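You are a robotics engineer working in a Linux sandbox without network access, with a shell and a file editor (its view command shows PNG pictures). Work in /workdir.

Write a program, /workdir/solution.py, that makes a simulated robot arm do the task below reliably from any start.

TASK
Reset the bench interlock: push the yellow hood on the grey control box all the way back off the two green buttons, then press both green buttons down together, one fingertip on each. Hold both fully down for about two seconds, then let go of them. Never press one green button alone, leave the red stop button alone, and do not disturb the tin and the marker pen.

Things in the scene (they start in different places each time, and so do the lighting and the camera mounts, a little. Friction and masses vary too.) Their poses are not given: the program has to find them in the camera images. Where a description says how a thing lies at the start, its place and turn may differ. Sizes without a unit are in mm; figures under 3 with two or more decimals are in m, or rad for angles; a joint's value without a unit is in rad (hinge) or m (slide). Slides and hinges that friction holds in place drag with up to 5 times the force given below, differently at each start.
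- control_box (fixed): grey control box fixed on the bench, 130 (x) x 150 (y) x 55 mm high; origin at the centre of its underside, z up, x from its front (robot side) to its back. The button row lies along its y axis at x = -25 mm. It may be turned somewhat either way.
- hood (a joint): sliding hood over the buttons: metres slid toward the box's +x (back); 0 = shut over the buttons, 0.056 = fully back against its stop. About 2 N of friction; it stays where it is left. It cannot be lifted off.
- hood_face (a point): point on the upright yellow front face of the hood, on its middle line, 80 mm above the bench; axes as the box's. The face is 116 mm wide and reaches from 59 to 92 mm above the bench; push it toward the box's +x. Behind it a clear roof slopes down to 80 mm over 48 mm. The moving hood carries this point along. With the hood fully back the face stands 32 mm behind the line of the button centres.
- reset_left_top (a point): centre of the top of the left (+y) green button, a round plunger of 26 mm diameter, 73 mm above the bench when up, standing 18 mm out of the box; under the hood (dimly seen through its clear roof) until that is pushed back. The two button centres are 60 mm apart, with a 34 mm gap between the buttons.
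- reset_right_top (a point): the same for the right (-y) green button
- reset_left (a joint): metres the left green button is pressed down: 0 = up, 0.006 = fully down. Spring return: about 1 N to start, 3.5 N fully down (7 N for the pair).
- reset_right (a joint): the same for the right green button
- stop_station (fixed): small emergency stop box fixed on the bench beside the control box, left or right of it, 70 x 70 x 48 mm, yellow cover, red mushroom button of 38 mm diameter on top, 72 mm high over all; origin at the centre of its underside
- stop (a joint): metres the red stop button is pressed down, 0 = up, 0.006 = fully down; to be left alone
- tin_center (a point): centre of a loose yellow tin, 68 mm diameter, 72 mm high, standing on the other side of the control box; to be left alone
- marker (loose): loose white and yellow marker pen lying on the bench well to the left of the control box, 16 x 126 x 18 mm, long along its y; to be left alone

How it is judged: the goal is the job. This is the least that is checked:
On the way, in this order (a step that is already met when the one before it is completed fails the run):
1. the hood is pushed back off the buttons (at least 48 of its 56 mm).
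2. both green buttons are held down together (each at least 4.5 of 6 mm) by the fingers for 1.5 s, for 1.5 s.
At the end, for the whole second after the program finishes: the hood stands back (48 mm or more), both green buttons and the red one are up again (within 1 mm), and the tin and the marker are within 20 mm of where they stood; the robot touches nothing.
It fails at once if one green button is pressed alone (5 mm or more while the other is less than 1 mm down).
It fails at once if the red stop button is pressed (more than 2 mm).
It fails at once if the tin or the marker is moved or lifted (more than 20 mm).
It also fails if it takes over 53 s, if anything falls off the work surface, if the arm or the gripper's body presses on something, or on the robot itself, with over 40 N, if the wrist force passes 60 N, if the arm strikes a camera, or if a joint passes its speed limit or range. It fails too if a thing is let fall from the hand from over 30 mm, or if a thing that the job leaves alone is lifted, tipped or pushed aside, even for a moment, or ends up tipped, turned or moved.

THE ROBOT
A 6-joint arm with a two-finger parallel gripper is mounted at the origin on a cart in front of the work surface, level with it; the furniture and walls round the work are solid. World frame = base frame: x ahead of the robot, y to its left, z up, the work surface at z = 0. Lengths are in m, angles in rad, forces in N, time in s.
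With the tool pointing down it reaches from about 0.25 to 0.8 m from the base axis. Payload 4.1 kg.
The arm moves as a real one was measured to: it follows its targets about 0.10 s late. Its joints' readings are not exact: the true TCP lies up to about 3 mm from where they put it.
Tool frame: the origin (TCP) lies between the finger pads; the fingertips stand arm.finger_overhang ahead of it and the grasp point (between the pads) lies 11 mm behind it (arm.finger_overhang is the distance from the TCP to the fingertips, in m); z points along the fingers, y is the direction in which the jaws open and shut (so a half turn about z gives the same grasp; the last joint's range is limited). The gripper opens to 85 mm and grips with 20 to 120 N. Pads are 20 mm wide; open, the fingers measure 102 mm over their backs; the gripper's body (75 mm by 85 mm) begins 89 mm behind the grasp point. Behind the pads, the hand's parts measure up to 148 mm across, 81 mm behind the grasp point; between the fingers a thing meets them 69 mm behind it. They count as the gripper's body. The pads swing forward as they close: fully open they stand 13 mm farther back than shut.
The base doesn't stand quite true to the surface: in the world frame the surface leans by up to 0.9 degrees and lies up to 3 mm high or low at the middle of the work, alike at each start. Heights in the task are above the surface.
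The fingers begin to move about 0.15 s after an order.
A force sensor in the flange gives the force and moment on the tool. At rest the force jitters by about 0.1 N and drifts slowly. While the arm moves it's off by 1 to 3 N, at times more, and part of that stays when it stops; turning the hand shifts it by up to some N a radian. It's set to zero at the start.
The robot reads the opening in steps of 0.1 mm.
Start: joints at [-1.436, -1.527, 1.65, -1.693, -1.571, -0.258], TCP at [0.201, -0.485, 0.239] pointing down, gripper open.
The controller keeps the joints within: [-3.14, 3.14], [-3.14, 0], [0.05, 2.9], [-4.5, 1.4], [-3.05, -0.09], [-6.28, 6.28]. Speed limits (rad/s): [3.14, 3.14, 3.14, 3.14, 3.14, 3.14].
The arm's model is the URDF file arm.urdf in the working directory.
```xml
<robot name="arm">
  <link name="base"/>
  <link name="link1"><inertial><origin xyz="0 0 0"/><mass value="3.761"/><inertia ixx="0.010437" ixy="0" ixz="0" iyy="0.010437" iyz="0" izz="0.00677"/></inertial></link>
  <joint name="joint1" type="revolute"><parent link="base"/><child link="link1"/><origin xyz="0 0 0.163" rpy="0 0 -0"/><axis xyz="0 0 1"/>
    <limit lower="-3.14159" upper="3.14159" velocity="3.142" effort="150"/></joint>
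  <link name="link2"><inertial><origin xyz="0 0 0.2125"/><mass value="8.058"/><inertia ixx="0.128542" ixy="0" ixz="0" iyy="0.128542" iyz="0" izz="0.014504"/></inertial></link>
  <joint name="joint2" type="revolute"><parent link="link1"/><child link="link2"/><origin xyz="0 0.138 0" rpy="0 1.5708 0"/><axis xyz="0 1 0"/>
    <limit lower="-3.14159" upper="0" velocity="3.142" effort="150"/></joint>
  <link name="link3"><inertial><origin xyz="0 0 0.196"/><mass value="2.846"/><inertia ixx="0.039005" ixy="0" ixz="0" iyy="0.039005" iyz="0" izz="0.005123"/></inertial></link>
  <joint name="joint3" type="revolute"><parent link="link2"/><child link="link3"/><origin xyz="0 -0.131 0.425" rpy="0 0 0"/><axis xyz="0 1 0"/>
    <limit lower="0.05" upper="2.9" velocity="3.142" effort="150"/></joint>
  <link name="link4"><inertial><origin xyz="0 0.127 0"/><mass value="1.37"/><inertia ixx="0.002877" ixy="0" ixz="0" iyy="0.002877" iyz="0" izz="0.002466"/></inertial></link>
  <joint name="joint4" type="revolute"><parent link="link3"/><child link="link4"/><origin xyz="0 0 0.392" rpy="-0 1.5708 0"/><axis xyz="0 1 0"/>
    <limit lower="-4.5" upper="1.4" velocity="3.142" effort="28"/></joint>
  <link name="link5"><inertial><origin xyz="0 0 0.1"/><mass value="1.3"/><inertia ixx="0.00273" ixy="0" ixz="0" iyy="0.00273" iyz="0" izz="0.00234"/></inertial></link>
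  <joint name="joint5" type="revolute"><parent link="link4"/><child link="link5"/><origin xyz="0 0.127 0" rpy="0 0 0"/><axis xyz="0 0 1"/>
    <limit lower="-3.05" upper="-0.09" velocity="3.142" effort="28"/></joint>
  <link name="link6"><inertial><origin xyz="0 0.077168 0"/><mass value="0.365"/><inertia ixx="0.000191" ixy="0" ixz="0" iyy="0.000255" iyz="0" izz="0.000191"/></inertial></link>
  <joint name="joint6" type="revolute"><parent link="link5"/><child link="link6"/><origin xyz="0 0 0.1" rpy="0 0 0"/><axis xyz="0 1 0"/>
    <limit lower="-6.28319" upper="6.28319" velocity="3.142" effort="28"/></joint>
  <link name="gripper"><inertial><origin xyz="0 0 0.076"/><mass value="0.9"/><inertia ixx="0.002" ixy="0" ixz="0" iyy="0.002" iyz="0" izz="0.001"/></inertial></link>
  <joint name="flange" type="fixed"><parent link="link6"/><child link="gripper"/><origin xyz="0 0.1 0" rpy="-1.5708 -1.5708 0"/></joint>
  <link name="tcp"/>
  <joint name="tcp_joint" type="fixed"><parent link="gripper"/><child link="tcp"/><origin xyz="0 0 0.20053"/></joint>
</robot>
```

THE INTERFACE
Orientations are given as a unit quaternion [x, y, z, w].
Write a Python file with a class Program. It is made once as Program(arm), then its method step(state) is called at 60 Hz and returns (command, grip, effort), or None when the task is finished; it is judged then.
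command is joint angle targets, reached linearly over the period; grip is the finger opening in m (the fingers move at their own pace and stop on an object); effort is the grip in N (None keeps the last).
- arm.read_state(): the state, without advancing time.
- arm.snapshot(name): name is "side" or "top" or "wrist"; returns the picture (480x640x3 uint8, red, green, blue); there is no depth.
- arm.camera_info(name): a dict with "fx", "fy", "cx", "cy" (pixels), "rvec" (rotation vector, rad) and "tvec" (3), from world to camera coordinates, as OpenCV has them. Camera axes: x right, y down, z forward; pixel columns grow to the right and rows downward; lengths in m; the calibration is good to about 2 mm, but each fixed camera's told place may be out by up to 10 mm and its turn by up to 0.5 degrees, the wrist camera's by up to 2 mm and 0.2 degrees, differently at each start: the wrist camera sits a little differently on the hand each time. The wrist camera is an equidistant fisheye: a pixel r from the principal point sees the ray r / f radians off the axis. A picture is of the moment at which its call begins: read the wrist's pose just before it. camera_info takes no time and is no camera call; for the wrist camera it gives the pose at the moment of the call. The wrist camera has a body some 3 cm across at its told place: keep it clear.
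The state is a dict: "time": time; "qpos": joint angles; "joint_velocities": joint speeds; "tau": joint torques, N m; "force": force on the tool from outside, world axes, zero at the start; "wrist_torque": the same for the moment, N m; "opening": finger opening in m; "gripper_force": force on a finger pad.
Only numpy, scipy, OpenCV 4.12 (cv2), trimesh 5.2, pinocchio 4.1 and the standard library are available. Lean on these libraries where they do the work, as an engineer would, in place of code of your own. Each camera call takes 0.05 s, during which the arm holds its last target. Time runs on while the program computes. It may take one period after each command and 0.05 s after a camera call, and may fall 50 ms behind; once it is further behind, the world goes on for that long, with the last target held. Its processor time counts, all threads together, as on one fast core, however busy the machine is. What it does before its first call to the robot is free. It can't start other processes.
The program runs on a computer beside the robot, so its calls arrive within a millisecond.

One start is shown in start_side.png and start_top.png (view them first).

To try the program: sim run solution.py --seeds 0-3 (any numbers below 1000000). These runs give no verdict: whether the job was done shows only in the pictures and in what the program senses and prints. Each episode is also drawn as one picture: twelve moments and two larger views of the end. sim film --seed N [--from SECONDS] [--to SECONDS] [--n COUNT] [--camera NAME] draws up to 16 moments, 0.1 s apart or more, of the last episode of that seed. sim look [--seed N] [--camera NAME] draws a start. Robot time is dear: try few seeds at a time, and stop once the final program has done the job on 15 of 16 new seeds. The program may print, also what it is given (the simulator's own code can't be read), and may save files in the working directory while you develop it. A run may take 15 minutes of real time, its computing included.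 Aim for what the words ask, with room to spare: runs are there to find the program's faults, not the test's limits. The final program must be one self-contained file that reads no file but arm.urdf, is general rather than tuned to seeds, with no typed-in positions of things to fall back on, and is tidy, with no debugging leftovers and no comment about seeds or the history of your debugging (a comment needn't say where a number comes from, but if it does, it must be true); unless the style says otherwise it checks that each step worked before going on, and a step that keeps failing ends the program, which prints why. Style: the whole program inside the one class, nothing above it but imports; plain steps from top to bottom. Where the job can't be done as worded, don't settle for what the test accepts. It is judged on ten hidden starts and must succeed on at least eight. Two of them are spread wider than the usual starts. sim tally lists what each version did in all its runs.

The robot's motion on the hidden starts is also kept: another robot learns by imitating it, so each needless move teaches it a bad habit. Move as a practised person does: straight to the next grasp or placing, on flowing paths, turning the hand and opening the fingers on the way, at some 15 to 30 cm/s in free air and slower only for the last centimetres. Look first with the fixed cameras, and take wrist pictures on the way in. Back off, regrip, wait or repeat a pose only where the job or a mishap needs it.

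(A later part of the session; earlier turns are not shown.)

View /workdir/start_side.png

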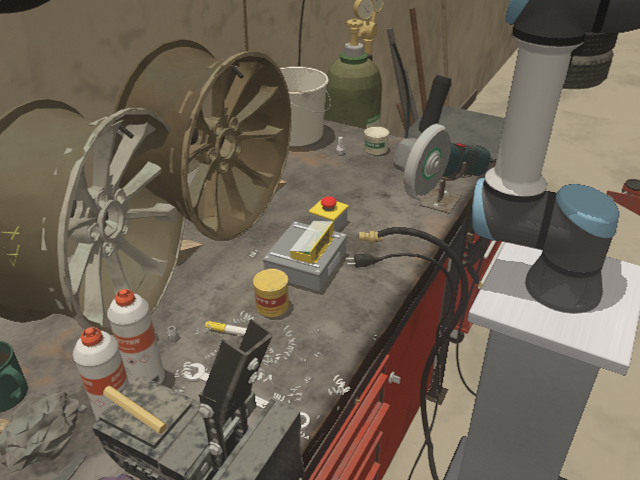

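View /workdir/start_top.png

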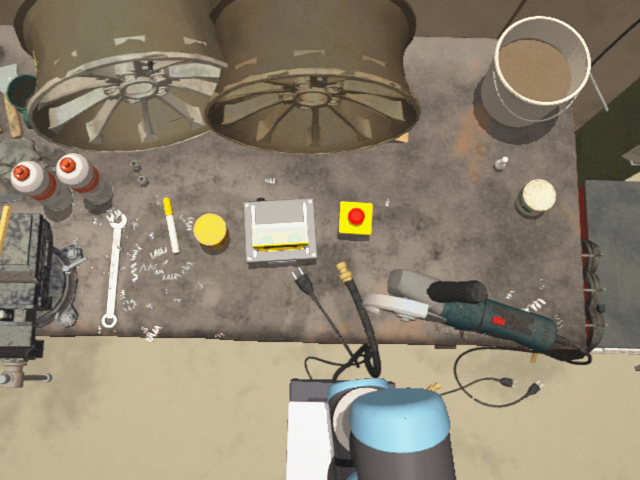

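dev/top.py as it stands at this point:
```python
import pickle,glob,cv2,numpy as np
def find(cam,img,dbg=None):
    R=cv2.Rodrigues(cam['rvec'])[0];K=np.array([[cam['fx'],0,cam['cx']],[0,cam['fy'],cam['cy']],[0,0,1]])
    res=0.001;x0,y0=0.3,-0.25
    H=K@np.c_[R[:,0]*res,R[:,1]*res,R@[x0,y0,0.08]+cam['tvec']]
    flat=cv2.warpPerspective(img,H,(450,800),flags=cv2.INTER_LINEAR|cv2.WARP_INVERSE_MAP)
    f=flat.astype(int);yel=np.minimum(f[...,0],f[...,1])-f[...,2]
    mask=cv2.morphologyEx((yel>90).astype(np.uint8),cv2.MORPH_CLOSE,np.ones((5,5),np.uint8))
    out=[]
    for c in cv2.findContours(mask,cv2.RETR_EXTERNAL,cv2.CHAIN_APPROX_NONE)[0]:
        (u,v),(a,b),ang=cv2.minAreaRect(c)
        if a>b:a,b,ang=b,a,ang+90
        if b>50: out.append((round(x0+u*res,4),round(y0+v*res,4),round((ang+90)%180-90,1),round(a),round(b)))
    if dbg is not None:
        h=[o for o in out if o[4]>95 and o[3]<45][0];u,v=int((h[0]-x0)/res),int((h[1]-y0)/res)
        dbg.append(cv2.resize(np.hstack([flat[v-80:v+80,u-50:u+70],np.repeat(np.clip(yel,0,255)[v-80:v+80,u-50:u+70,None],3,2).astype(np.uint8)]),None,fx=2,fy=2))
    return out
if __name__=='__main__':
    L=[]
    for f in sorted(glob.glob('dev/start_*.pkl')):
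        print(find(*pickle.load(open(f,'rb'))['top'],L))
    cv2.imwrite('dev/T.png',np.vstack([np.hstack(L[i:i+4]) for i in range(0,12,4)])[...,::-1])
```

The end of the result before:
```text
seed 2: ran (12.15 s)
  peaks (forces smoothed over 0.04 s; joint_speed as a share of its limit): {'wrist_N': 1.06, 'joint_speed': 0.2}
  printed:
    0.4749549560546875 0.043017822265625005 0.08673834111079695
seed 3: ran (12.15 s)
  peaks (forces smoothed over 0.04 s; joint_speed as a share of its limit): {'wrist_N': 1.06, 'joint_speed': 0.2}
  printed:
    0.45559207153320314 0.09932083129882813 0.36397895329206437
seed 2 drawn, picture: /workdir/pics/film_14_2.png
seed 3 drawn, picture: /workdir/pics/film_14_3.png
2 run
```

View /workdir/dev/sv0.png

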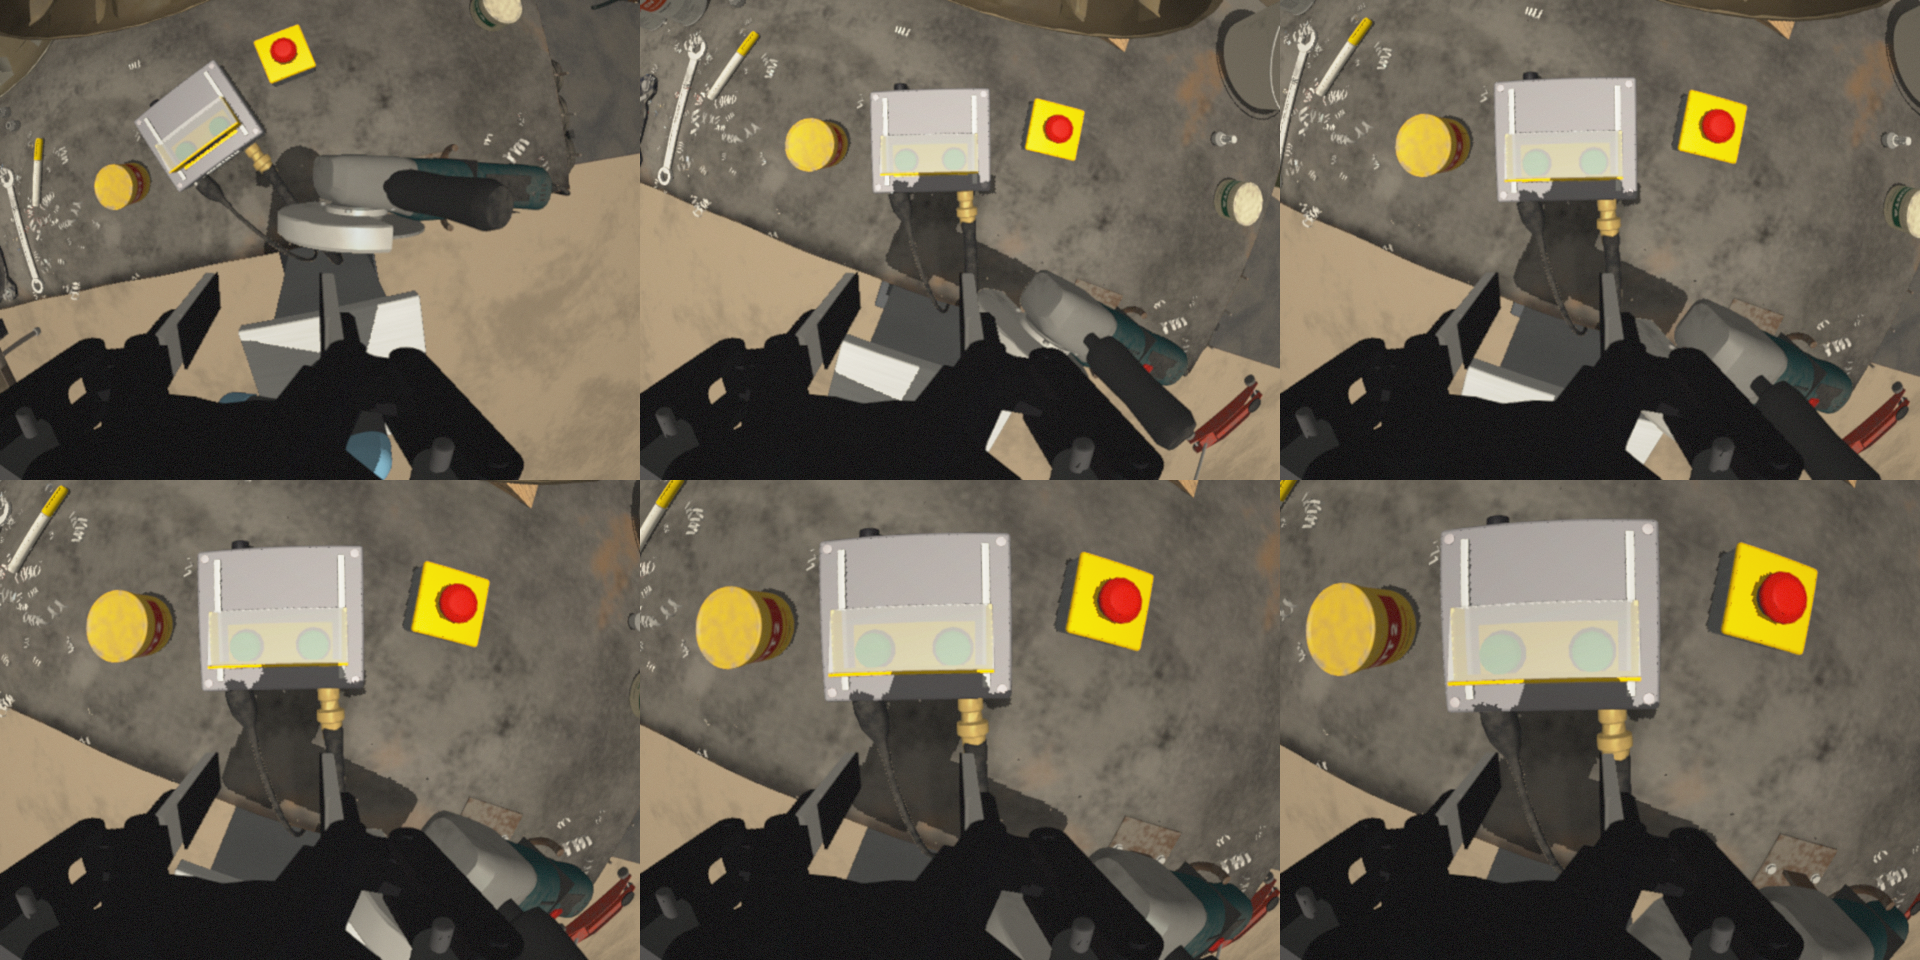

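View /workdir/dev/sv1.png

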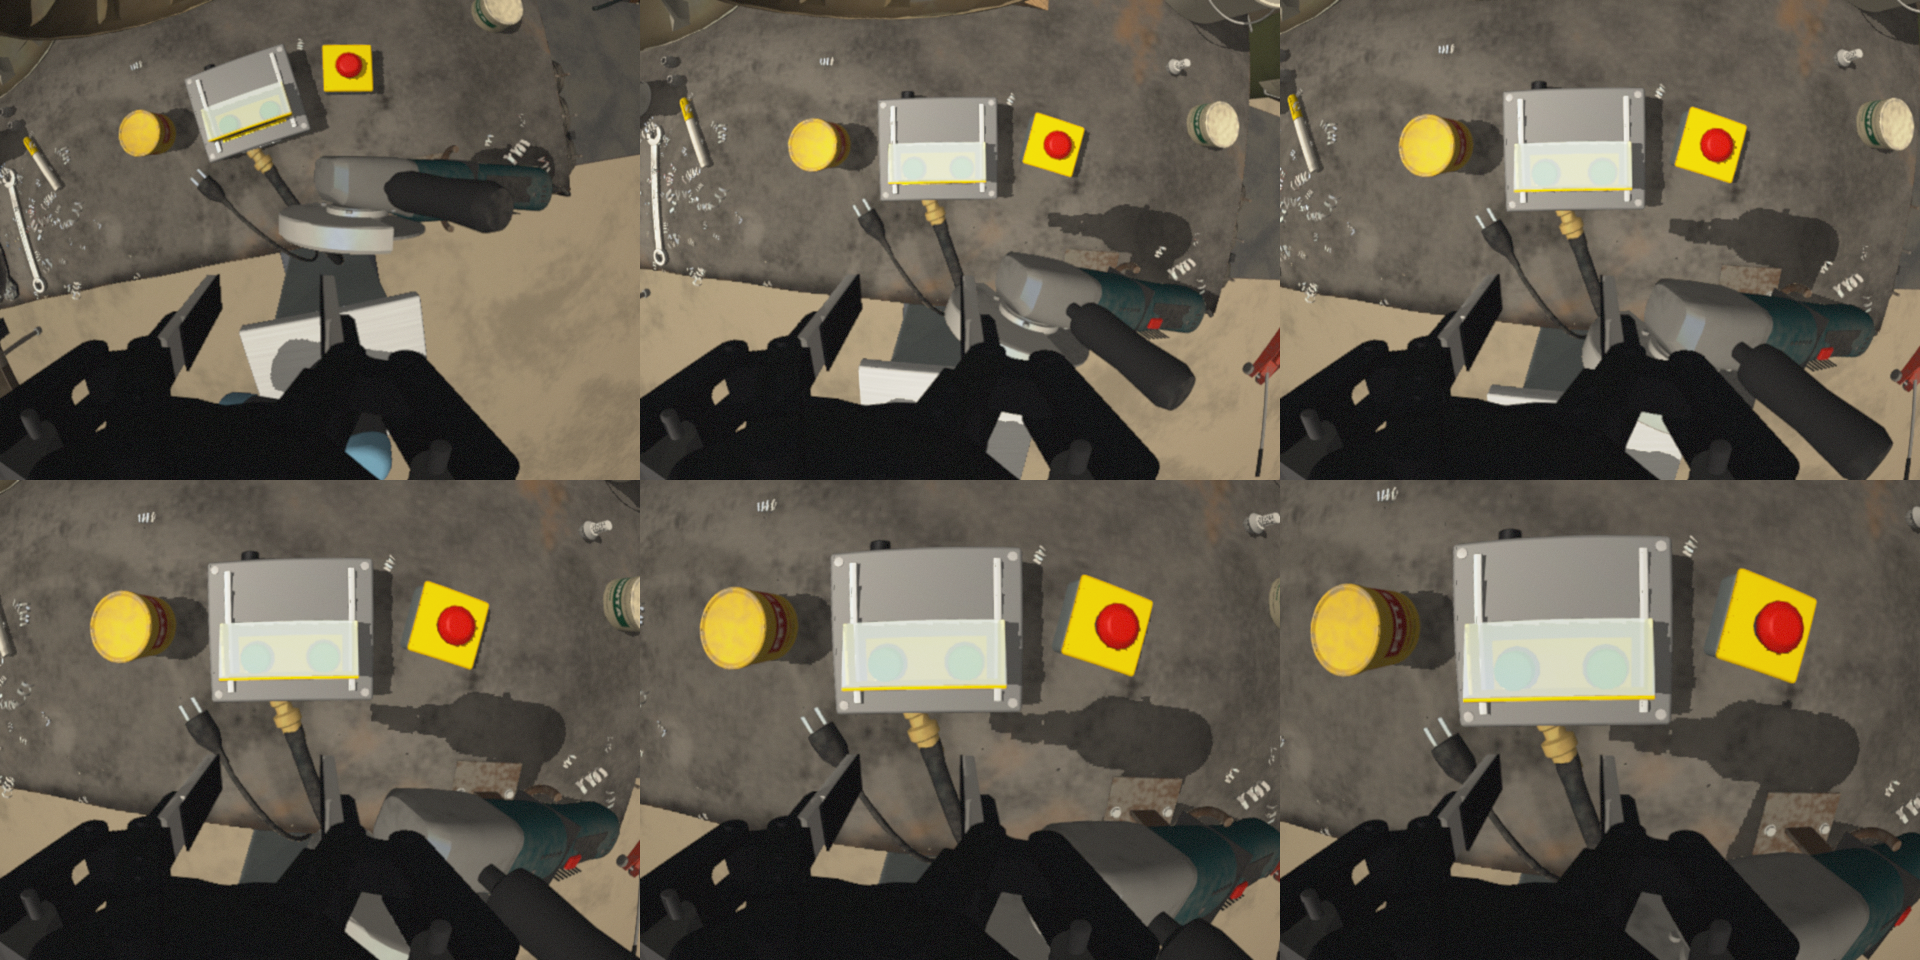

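```bash
cd /workdir; cat > dev/o.py <<'E'
import pickle,glob,cv2,numpy as np
np.set_printoptions(precision=4,suppress=True)
S=[pickle.load(open(f,'rb')) for f in sorted(glob.glob('dev/sv_*.pkl'))]
def ray(c,u,v):
    R=cv2.Rodrigues(c['rvec'])[0];a=np.array([(u-c['cx'])/c['fx'],(v-c['cy'])/c['fy']]);t=np.linalg.norm(a)
    return -R.T@c['tvec'],R.T@np.r_[a/t*np.sin(t),np.cos(t)]
def proj(c,P):
    return cv2.fisheye.projectPoints(P.reshape(1,-1,3),c['rvec'],c['tvec'],np.array([[c['fx'],0,c['cx']],[0,c['fy'],c['cy']],[0,0,1]]),np.zeros(4))[0][0]
def at(c,u,v,z):
    o,r=ray(c,u,v);return o+r*(z-o[2])/r[2]
if __name__=='__main__':
  c=S[1][2][1]
  for z in (.18,.21,.24): print(z,at(c,316,158,z),at(c,400,156,z),at(c,279,215,z),at(c,280,240,z))
  c=S[1][5][1]
  for z in (.18,.21,.24): print(z,at(c,390,312,z))
  print('wheel foot',[at(S[1][3][1],u,v,0) for u,v in((220,18),(300,15),(120,10))])
  L=[]
  for s in S:
    for k in (4,6,7):
        p,c,img=s[k];w=p[3];R=np.array([[np.cos(w),-np.sin(w)],[np.sin(w),np.cos(w)]])
        a,b=np.meshgrid(np.arange(-.075,.075,.00025),np.arange(-.025,.045,.00025))
        P=np.dstack([np.dstack([b+.035,a])@R.T+p[:2],np.full(a.shape,.092)])
        m=proj(c,P).reshape(*a.shape,2).astype(np.float32)
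        L.append(cv2.remap(img,m,None,cv2.INTER_LINEAR))
  cv2.imwrite('dev/a.png',np.vstack([np.hstack(L[:3]),np.hstack(L[3:])])[...,::-1])
E
python3 dev/o.py
```

View /workdir/dev/a.png

View /workdir/pics/film_14_2.png

```text
0.18 [ 0.4139 -0.0376  0.18  ] [ 0.3994 -0.1269  0.18  ] [0.3617 0.014  0.18  ] [0.3342 0.0191 0.18  ]
0.21 [ 0.4147 -0.0377  0.21  ] [ 0.4013 -0.1204  0.21  ] [0.3663 0.0102 0.21  ] [0.3408 0.0149 0.21  ]
0.24 [ 0.4155 -0.0377  0.24  ] [ 0.4032 -0.1139  0.24  ] [0.371  0.0063 0.24  ] [0.3475 0.0107 0.24  ]
0.18 [ 0.4169 -0.0346  0.18  ]
0.21 [ 0.4301 -0.0269  0.21  ]
0.24 [ 0.4433 -0.0192  0.24  ]
wheel foot [array([0.6972, 0.1737, 0.    ]), array([0.7052, 0.0586, 0.    ]), array([0.7219, 0.3422, 0.    ])]
```

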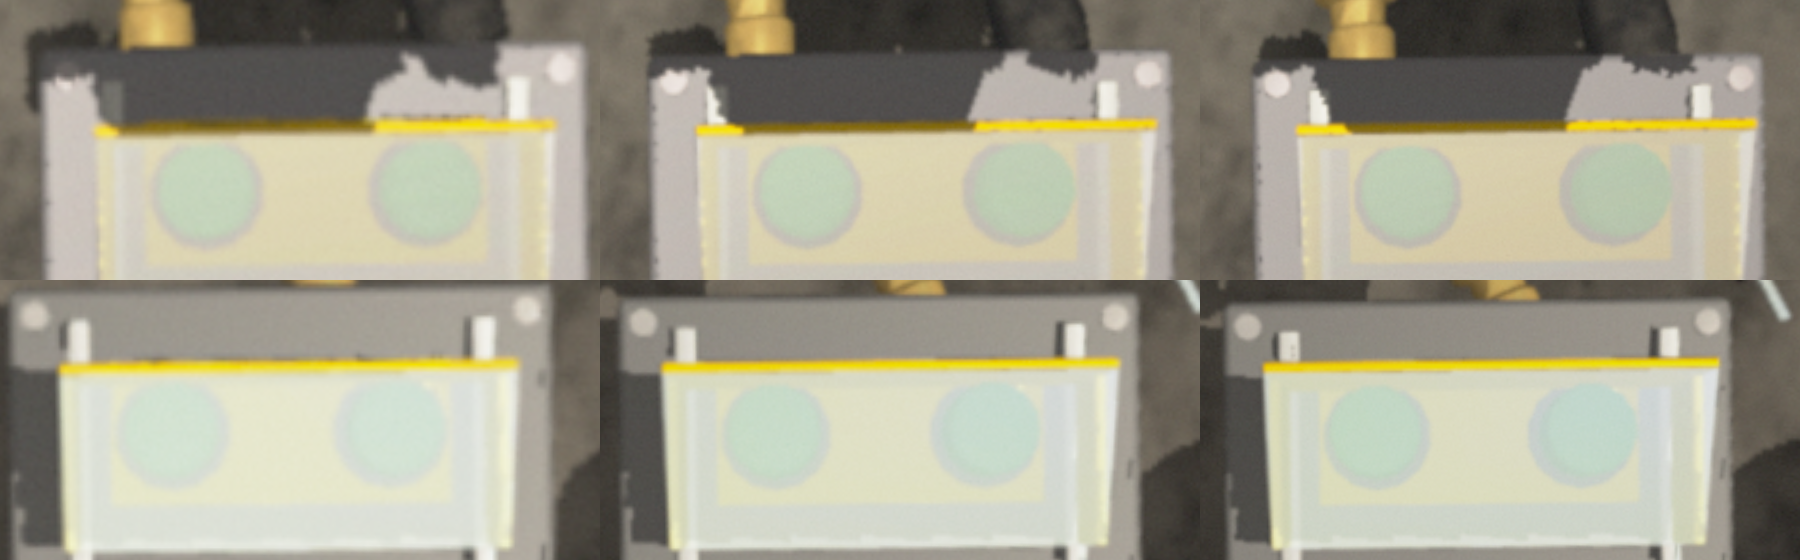

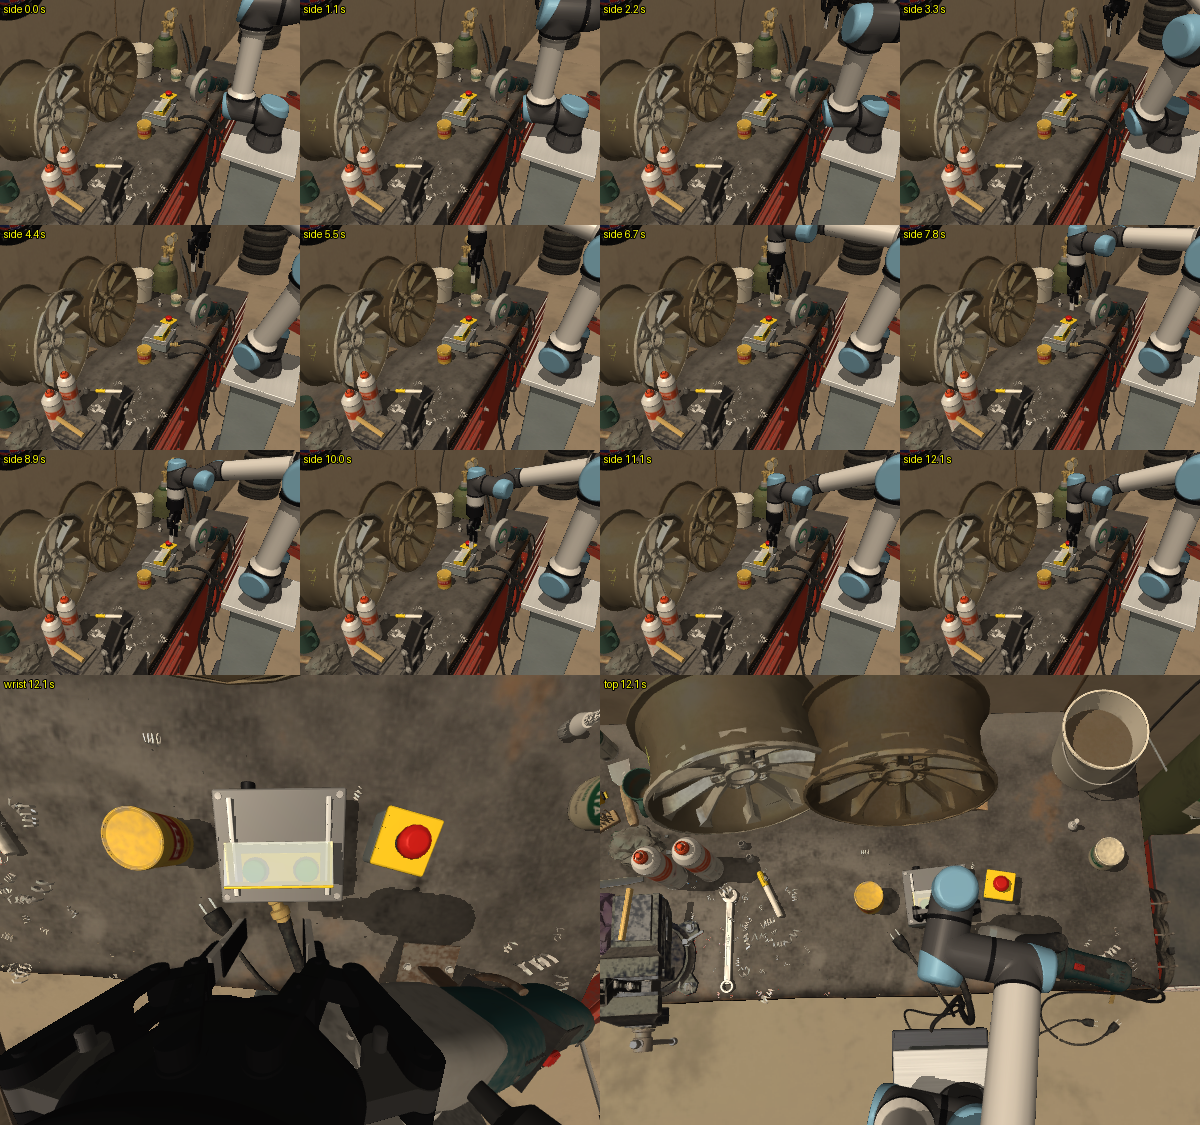

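```bash
cd /workdir; time sim look --seed 100 --camera top; for s in $(seq 101 159); do sim look --seed $s --camera top >/dev/null; done; ls pics | head -5; ls pics | wc -l
```

```text
picture: /workdir/pics/look_1.png
film_14_2.png
film_14_3.png
look_1.png
look_10.png
look_11.png
62

real	0m4.743s
user	0m0.049s
sys	0m0.019s
```

```bash
cd /workdir; cat > dev/spread.py <<'E'
import pickle,glob,cv2,numpy as np
from top import find
cam,ref=pickle.load(open(sorted(glob.glob('dev/start_*.pkl'))[0],'rb'))['top']
s=cv2.SIFT_create();m=np.zeros((480,640),np.uint8);m[150:340,60:600]=1
k0,d0=s.detectAndCompute(cv2.cvtColor(ref,cv2.COLOR_RGB2GRAY),m);out=[]
for i in range(1,61):
    im=cv2.imread(f'pics/look_{i}.png')[...,::-1].copy()
    k,d=s.detectAndCompute(cv2.cvtColor(im,cv2.COLOR_RGB2GRAY),None)
    g=[a for a,b in cv2.BFMatcher().knnMatch(d,d0,k=2) if a.distance<.75*b.distance]
    H,inl=cv2.findHomography(np.float32([k[a.queryIdx].pt for a in g]),np.float32([k0[a.trainIdx].pt for a in g]),cv2.RANSAC,2)
    w=cv2.warpPerspective(im,H,(640,480));out.append((cam,w))
    print(99+i,im.shape,inl.sum(),[o for o in find(cam,w) if o[4]>80])
pickle.dump(out,open('dev/looks.pkl','wb'))
E
python3 dev/spread.py
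```

```text
100 (480, 640, 3) 142 [(0.4732, 0.2074, 7.4, 12, 115)]
101 (480, 640, 3) 192 [(0.5219, 0.0544, -16.8, 10, 114)]
102 (480, 640, 3) 159 [(0.4881, 0.1204, 17.5, 6, 114)]
103 (480, 640, 3) 146 [(0.4639, -0.0331, 5.4, 5, 115)]
104 (480, 640, 3) 212 [(0.4143, 0.2659, 2.5, 7, 116)]
105 (480, 640, 3) 199 [(0.4833, 0.203, -12.3, 11, 115)]
106 (480, 640, 3) 115 [(0.4362, -0.0295, 2.0, 29, 90)]
107 (480, 640, 3) 127 [(0.4655, 0.1848, 24.4, 8, 114)]
108 (480, 640, 3) 157 [(0.4708, 0.217, -1.7, 7, 116)]
109 (480, 640, 3) 186 [(0.5178, 0.1021, -5.8, 8, 115)]
110 (480, 640, 3) 100 [(0.4178, 0.1854, 6.3, 13, 115)]
111 (480, 640, 3) 124 [(0.488, 0.0961, 37.9, 13, 119)]
112 (480, 640, 3) 186 [(0.4906, 0.2042, -17.7, 16, 117)]
113 (480, 640, 3) 178 [(0.4879, 0.0459, 11.0, 14, 114)]
114 (480, 640, 3) 156 [(0.513, 0.0864, 16.1, 7, 115)]
115 (480, 640, 3) 134 [(0.4562, 0.0882, 32.9, 13, 115)]
116 (480, 640, 3) 151 [(0.3968, 0.2095, 7.1, 11, 115)]
117 (480, 640, 3) 141 [(0.4709, 0.095, -15.9, 8, 114)]
118 (480, 640, 3) 149 [(0.436, 0.2542, -13.5, 11, 114)]
119 (480, 640, 3) 177 [(0.4131, 0.2701, 14.5, 6, 115)]
120 (480, 640, 3) 183 [(0.4298, -0.0769, -4.4, 6, 114)]
121 (480, 640, 3) 141 [(0.5261, 0.0463, 12.6, 9, 117)]
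122 (480, 640, 3) 159 [(0.4697, 0.1217, -21.4, 13, 114)]
123 (480, 640, 3) 94 [(0.4481, -0.0688, -19.7, 9, 117)]
124 (480, 640, 3) 181 [(0.4639, 0.1302, 3.3, 14, 113)]
125 (480, 640, 3) 147 [(0.516, 0.1723, -15.9, 5, 115)]
126 (480, 640, 3) 194 [(0.4622, 0.2894, 52.1, 14, 114)]
127 (480, 640, 3) 171 [(0.4184, 0.1125, 43.0, 6, 115)]
128 (480, 640, 3) 136 [(0.5289, 0.0465, -13.0, 9, 115)]
129 (480, 640, 3) 194 [(0.4837, 0.0267, 40.0, 5, 117)]
130 (480, 640, 3) 187 [(0.4641, -0.0812, 10.5, 6, 116)]
131 (480, 640, 3) 130 [(0.4537, 0.0317, -16.2, 7, 114)]
132 (480, 640, 3) 146 [(0.489, 0.1345, 0.0, 8, 115)]
133 (480, 640, 3) 185 [(0.4889, 0.1156, 19.7, 7, 115)]
134 (480, 640, 3) 152 [(0.4657, 0.0084, 2.6, 10, 115)]
135 (480, 640, 3) 116 [(0.5037, 0.0088, 2.7, 18, 116)]
136 (480, 640, 3) 163 [(0.4993, 0.0334, 2.8, 7, 113)]
137 (480, 640, 3) 153 [(0.5426, -0.0253, 13.5, 8, 117)]
138 (480, 640, 3) 185 [(0.4861, 0.2819, 10.5, 16, 114)]
139 (480, 640, 3) 130 [(0.3928, 0.2022, -13.3, 14, 115)]
140 (480, 640, 3) 98 [(0.4263, 0.2061, -6.1, 6, 115)]
141 (480, 640, 3) 122 [(0.4229, 0.3112, -18.4, 5, 117)]
142 (480, 640, 3) 175 [(0.4901, 0.0623, 8.8, 5, 115)]
143 (480, 640, 3) 162 [(0.5211, 0.2045, 18.7, 13, 114)]
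144 (480, 640, 3) 168 [(0.4522, 0.0316, -1.9, 5, 115)]
145 (480, 640, 3) 165 [(0.5099, 0.1095, 14.2, 7, 115)]
146 (480, 640, 3) 151 [(0.432, 0.0538, 19.1, 8, 114)]
147 (480, 640, 3) 190 [(0.5093, 0.2227, 24.1, 18, 114)]
148 (480, 640, 3) 165 [(0.475, 0.004, 19.2, 6, 115)]
149 (480, 640, 3) 175 [(0.4337, -0.0485, 22.2, 13, 115)]
150 (480, 640, 3) 135 [(0.5068, 0.1551, 5.7, 14, 114)]
151 (480, 640, 3) 81 [(0.4658, 0.0195, -19.2, 18, 114)]
152 (480, 640, 3) 208 [(0.4655, -0.0575, -4.9, 16, 117)]
153 (480, 640, 3) 175 [(0.4784, -0.0088, 23.0, 7, 116)]
154 (480, 640, 3) 133 [(0.4265, 0.2569, 3.7, 8, 116)]
155 (480, 640, 3) 148 [(0.4232, 0.2748, 31.2, 16, 114)]
156 (480, 640, 3) 124 [(0.5322, 0.0609, 12.1, 12, 118)]
157 (480, 640, 3) 138 [(0.3998, 0.2009, -4.8, 13, 114)]
158 (480, 640, 3) 196 [(0.5031, 0.1817, -6.7, 15, 115)]
159 (480, 640, 3) 173 [(0.456, 0.2053, 1.7, 17, 113)]
```

```bash
cd /workdir; python3 -c "
import cv2,numpy as np
L=[cv2.putText(cv2.imread(f'pics/look_{s-99}.png'),str(s),(10,460),0,1,(0,0,255),2) for s in (120,123,130,106,141,126,137,139,129)]
cv2.imwrite('dev/a.png',np.vstack([np.hstack(L[i:i+3]) for i in (0,3,6)]))"
```

View /workdir/dev/a.png

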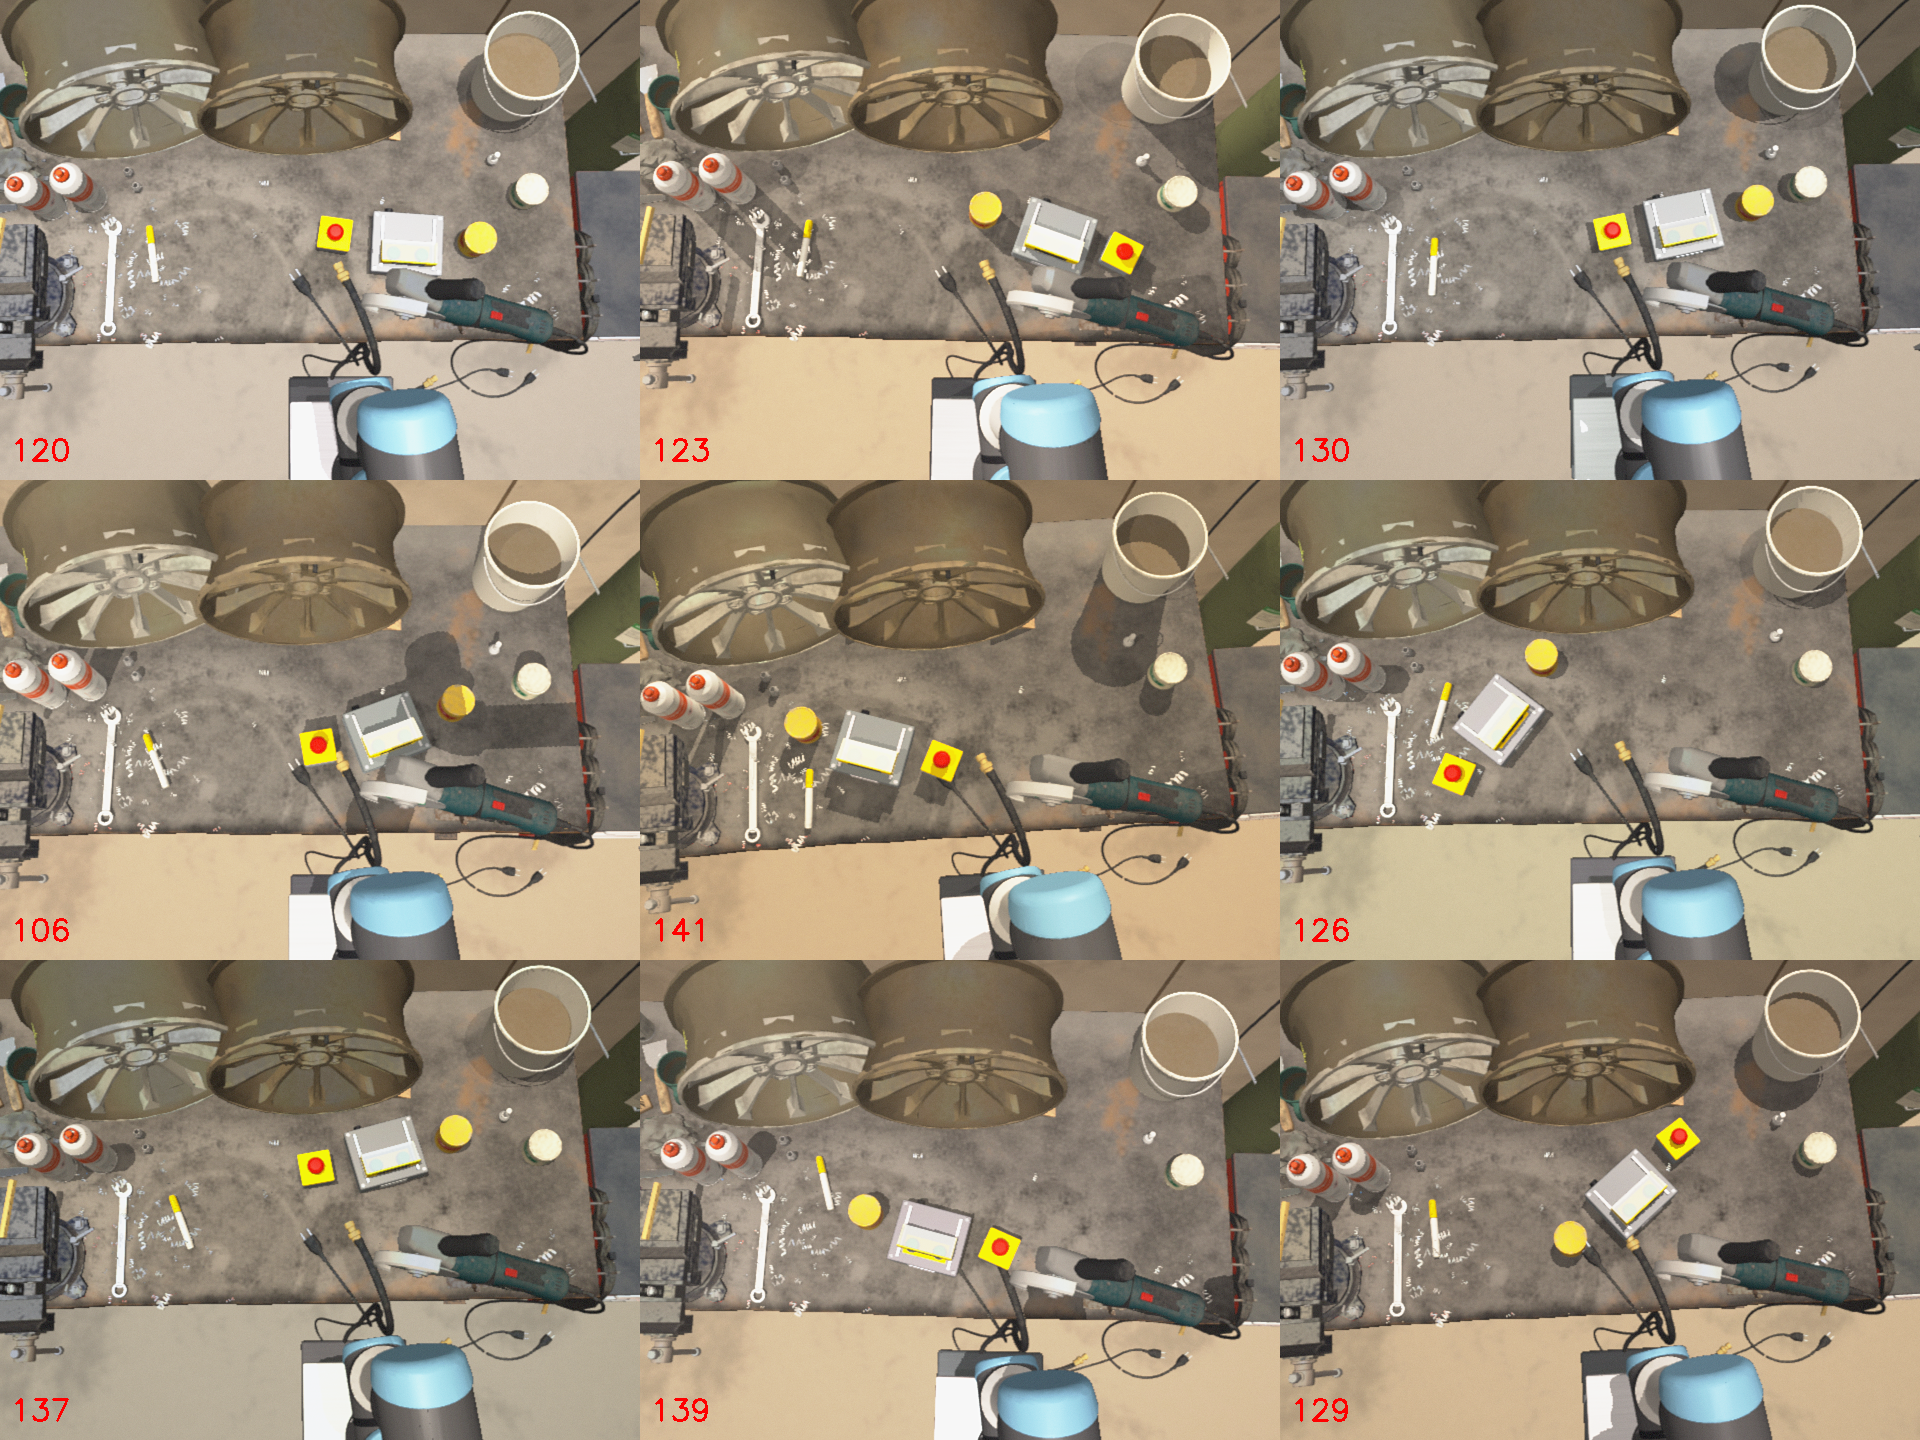

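```bash
cd /workdir; cat > dev/gr.py <<'E'
from o import *
import sys
CAPS=[((.352,-.140,.332),(.372,-.105,.245),.019),   # handle
      ((.387,-.055,.195),(.372,-.12,.19),.034),   # head
      ((.372,-.12,.19),(.325,-.30,.13),.036)]
DISC=((.335,-.055,.205),np.array([.98,-.2,0]),.075)
st=pickle.load(open(sorted(glob.glob('dev/start_*.pkl'))[0],'rb'))
def pp(c,P): return cv2.projectPoints(P.reshape(-1,3),c['rvec'],c['tvec'],np.array([[c['fx'],0,c['cx']],[0,c['fy'],c['cy']],[0,0,1]]),None)[0][:,0]
rng=np.random.default_rng(0);sp=rng.normal(size=(600,3));sp/=np.linalg.norm(sp,axis=1)[:,None]
def draw(c,img,f,crop):
    x,y,w,h=crop;k=640/w
    im=cv2.resize(img[y:y+h,x:x+w],None,fx=k,fy=k,interpolation=cv2.INTER_CUBIC)
    im=(255*(im/255.)**.7).astype(np.uint8)
    sets=[np.r_[sp*r+a,sp*r+b] for a,b,r in CAPS]
    o,n,r=DISC;t=np.linspace(0,6.3,60)[:,None];e=np.cross(n,[0,0,1]);ring=o+r*(np.cos(t)*e+np.sin(t)*[0,0,1]);sets.append(np.r_[ring+n*.01,ring-n*.01])
    for P in sets:
        cv2.polylines(im,[cv2.convexHull(((f(c,P)-[x,y]+.5)*k).astype(np.int32))],True,(255,0,255))
    return im
if __name__=='__main__':
  L=[draw(*S[1][1][1:],proj,(120,0,400,300)),draw(*S[1][2][1:],proj,(240,80,340,255)),draw(*S[1][4][1:],proj,(280,210,360,270)),draw(*S[0][3][1:],proj,(280,210,360,270)),draw(*st['side'],pp,(340,70,200,150)),draw(*st['top'],pp,(350,220,240,180))]
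  cv2.imwrite('dev/a.png',np.vstack([np.hstack(L[:3]),np.hstack(L[3:])])[...,::-1])
E
python3 dev/gr.py
```

View /workdir/dev/a.png

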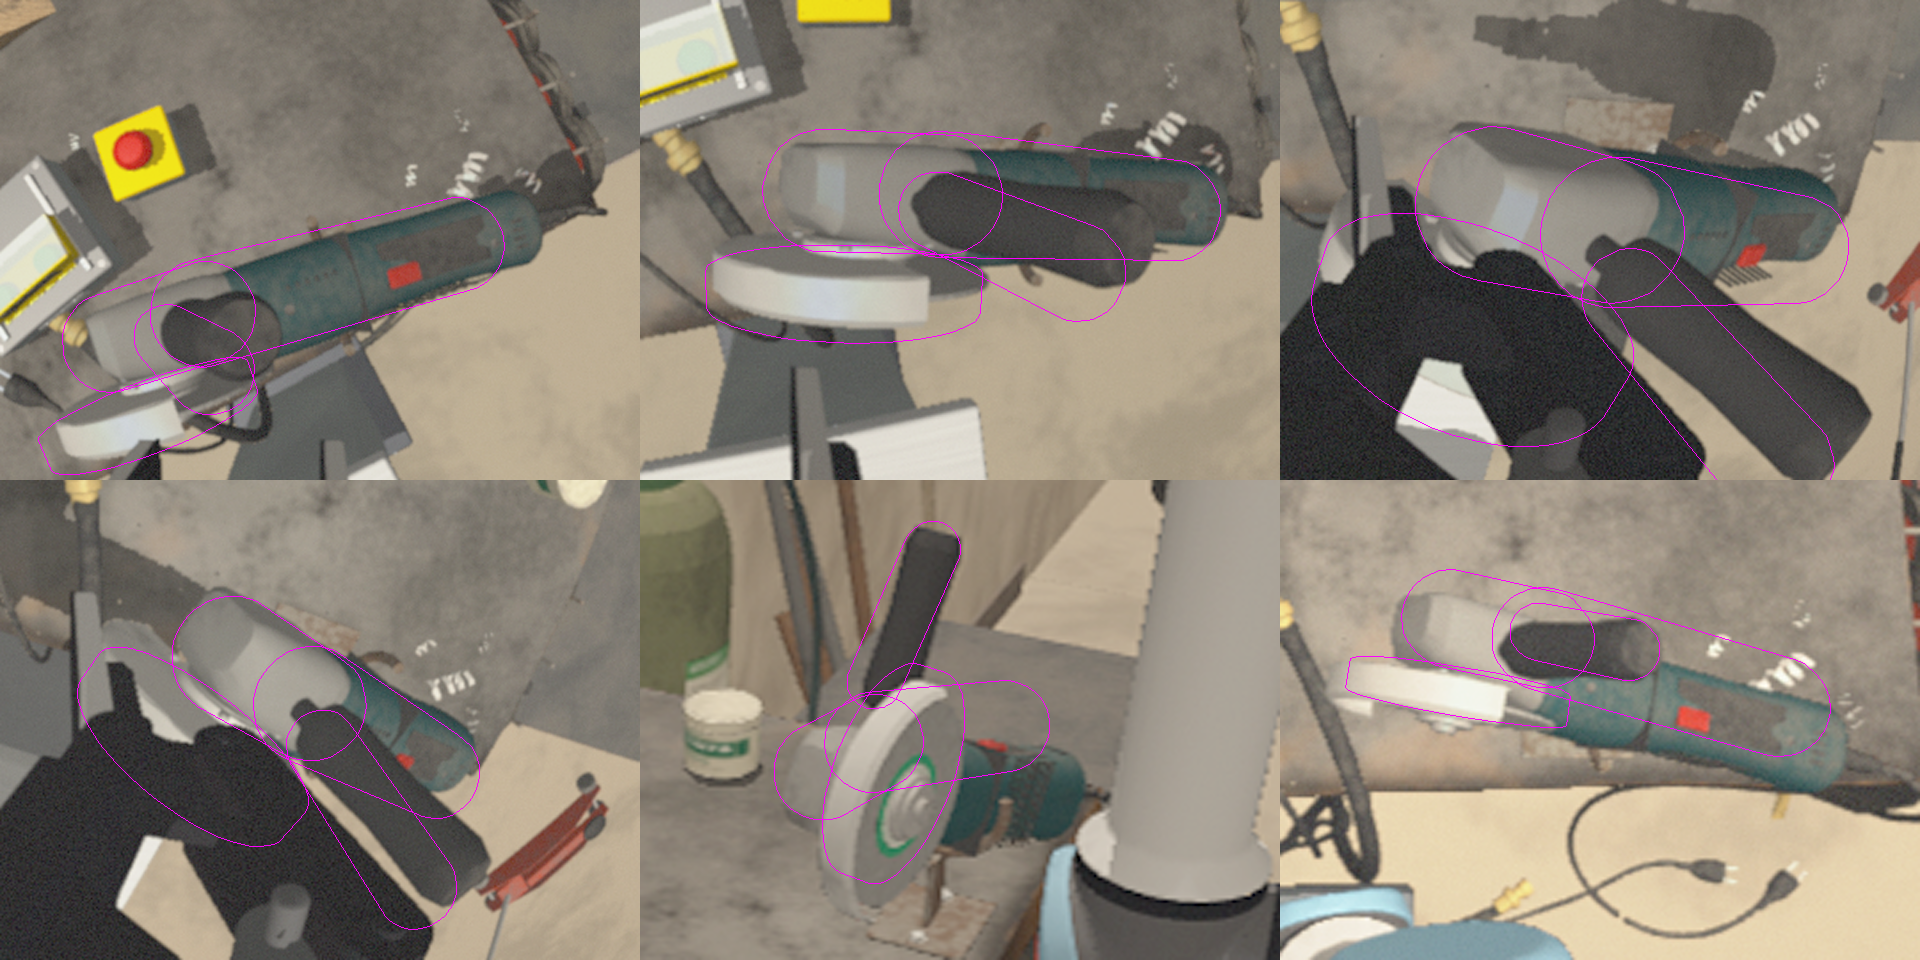

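```bash
cd /workdir; cat > dev/gr2.py <<'E'
from o import *
V=[(S[1][1][1],120,0,1.6,0,0),(S[1][2][1],240,80,640/340,640,0),(S[1][4][1],280,210,640/360,1280,0),(S[0][3][1],280,210,640/360,0,480)]
def tri(n,obs):
    A=np.zeros((3,3));b=np.zeros(3);rs=[]
    for i,u,v in obs:
        c,x,y,k,ox,oy=V[i];o,r=ray(c,(u-ox)/k+x-.5,(v-oy)/k+y-.5);M=np.eye(3)-np.outer(r,r);A+=M;b+=M@o;rs.append((M,o))
    p=np.linalg.solve(A,b);print(n,p,[round(np.linalg.norm(M@(p-o)),4) for M,o in rs])
tri('handle top',[(0,238,335),(1,1122,243),(2,1838,445),(3,462,880)])
tri('handle base',[(1,918,205),(2,1600,248),(3,303,708)])
tri('head glint',[(1,830,185),(2,1513,205)])
tri('head corner',[(0,83,312),(1,785,147),(2,1462,127),(3,205,603)])
tri('switch',[(0,404,275),(2,1751,255),(3,403,762)])
tri('disc guard end',[(0,181,415),(1,928,298)])
tri('head/body back',[(0,222,274),(1,965,150),(2,1610,152),(3,312,648)])
E
python3 dev/gr2.py
```

```text
handle top [ 0.3613 -0.1595  0.3349] [np.float64(0.0015), np.float64(0.0008), np.float64(0.0005), np.float64(0.0018)]
handle base [ 0.3738 -0.1036  0.2093] [np.float64(0.003), np.float64(0.0011), np.float64(0.0021)]
head glint [ 0.3915 -0.0592  0.2066] [np.float64(0.0019), np.float64(0.0019)]
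head corner [ 0.4128 -0.038   0.1744] [np.float64(0.0042), np.float64(0.0013), np.float64(0.0033), np.float64(0.0083)]
switch [ 0.3268 -0.2534  0.1355] [np.float64(0.003), np.float64(0.0005), np.float64(0.0035)]
disc guard end [ 0.3307 -0.0916  0.2541] [np.float64(0.0015), np.float64(0.0015)]
head/body back [ 0.39   -0.1389  0.1317] [np.float64(0.0051), np.float64(0.0124), np.float64(0.0031), np.float64(0.0049)]
```

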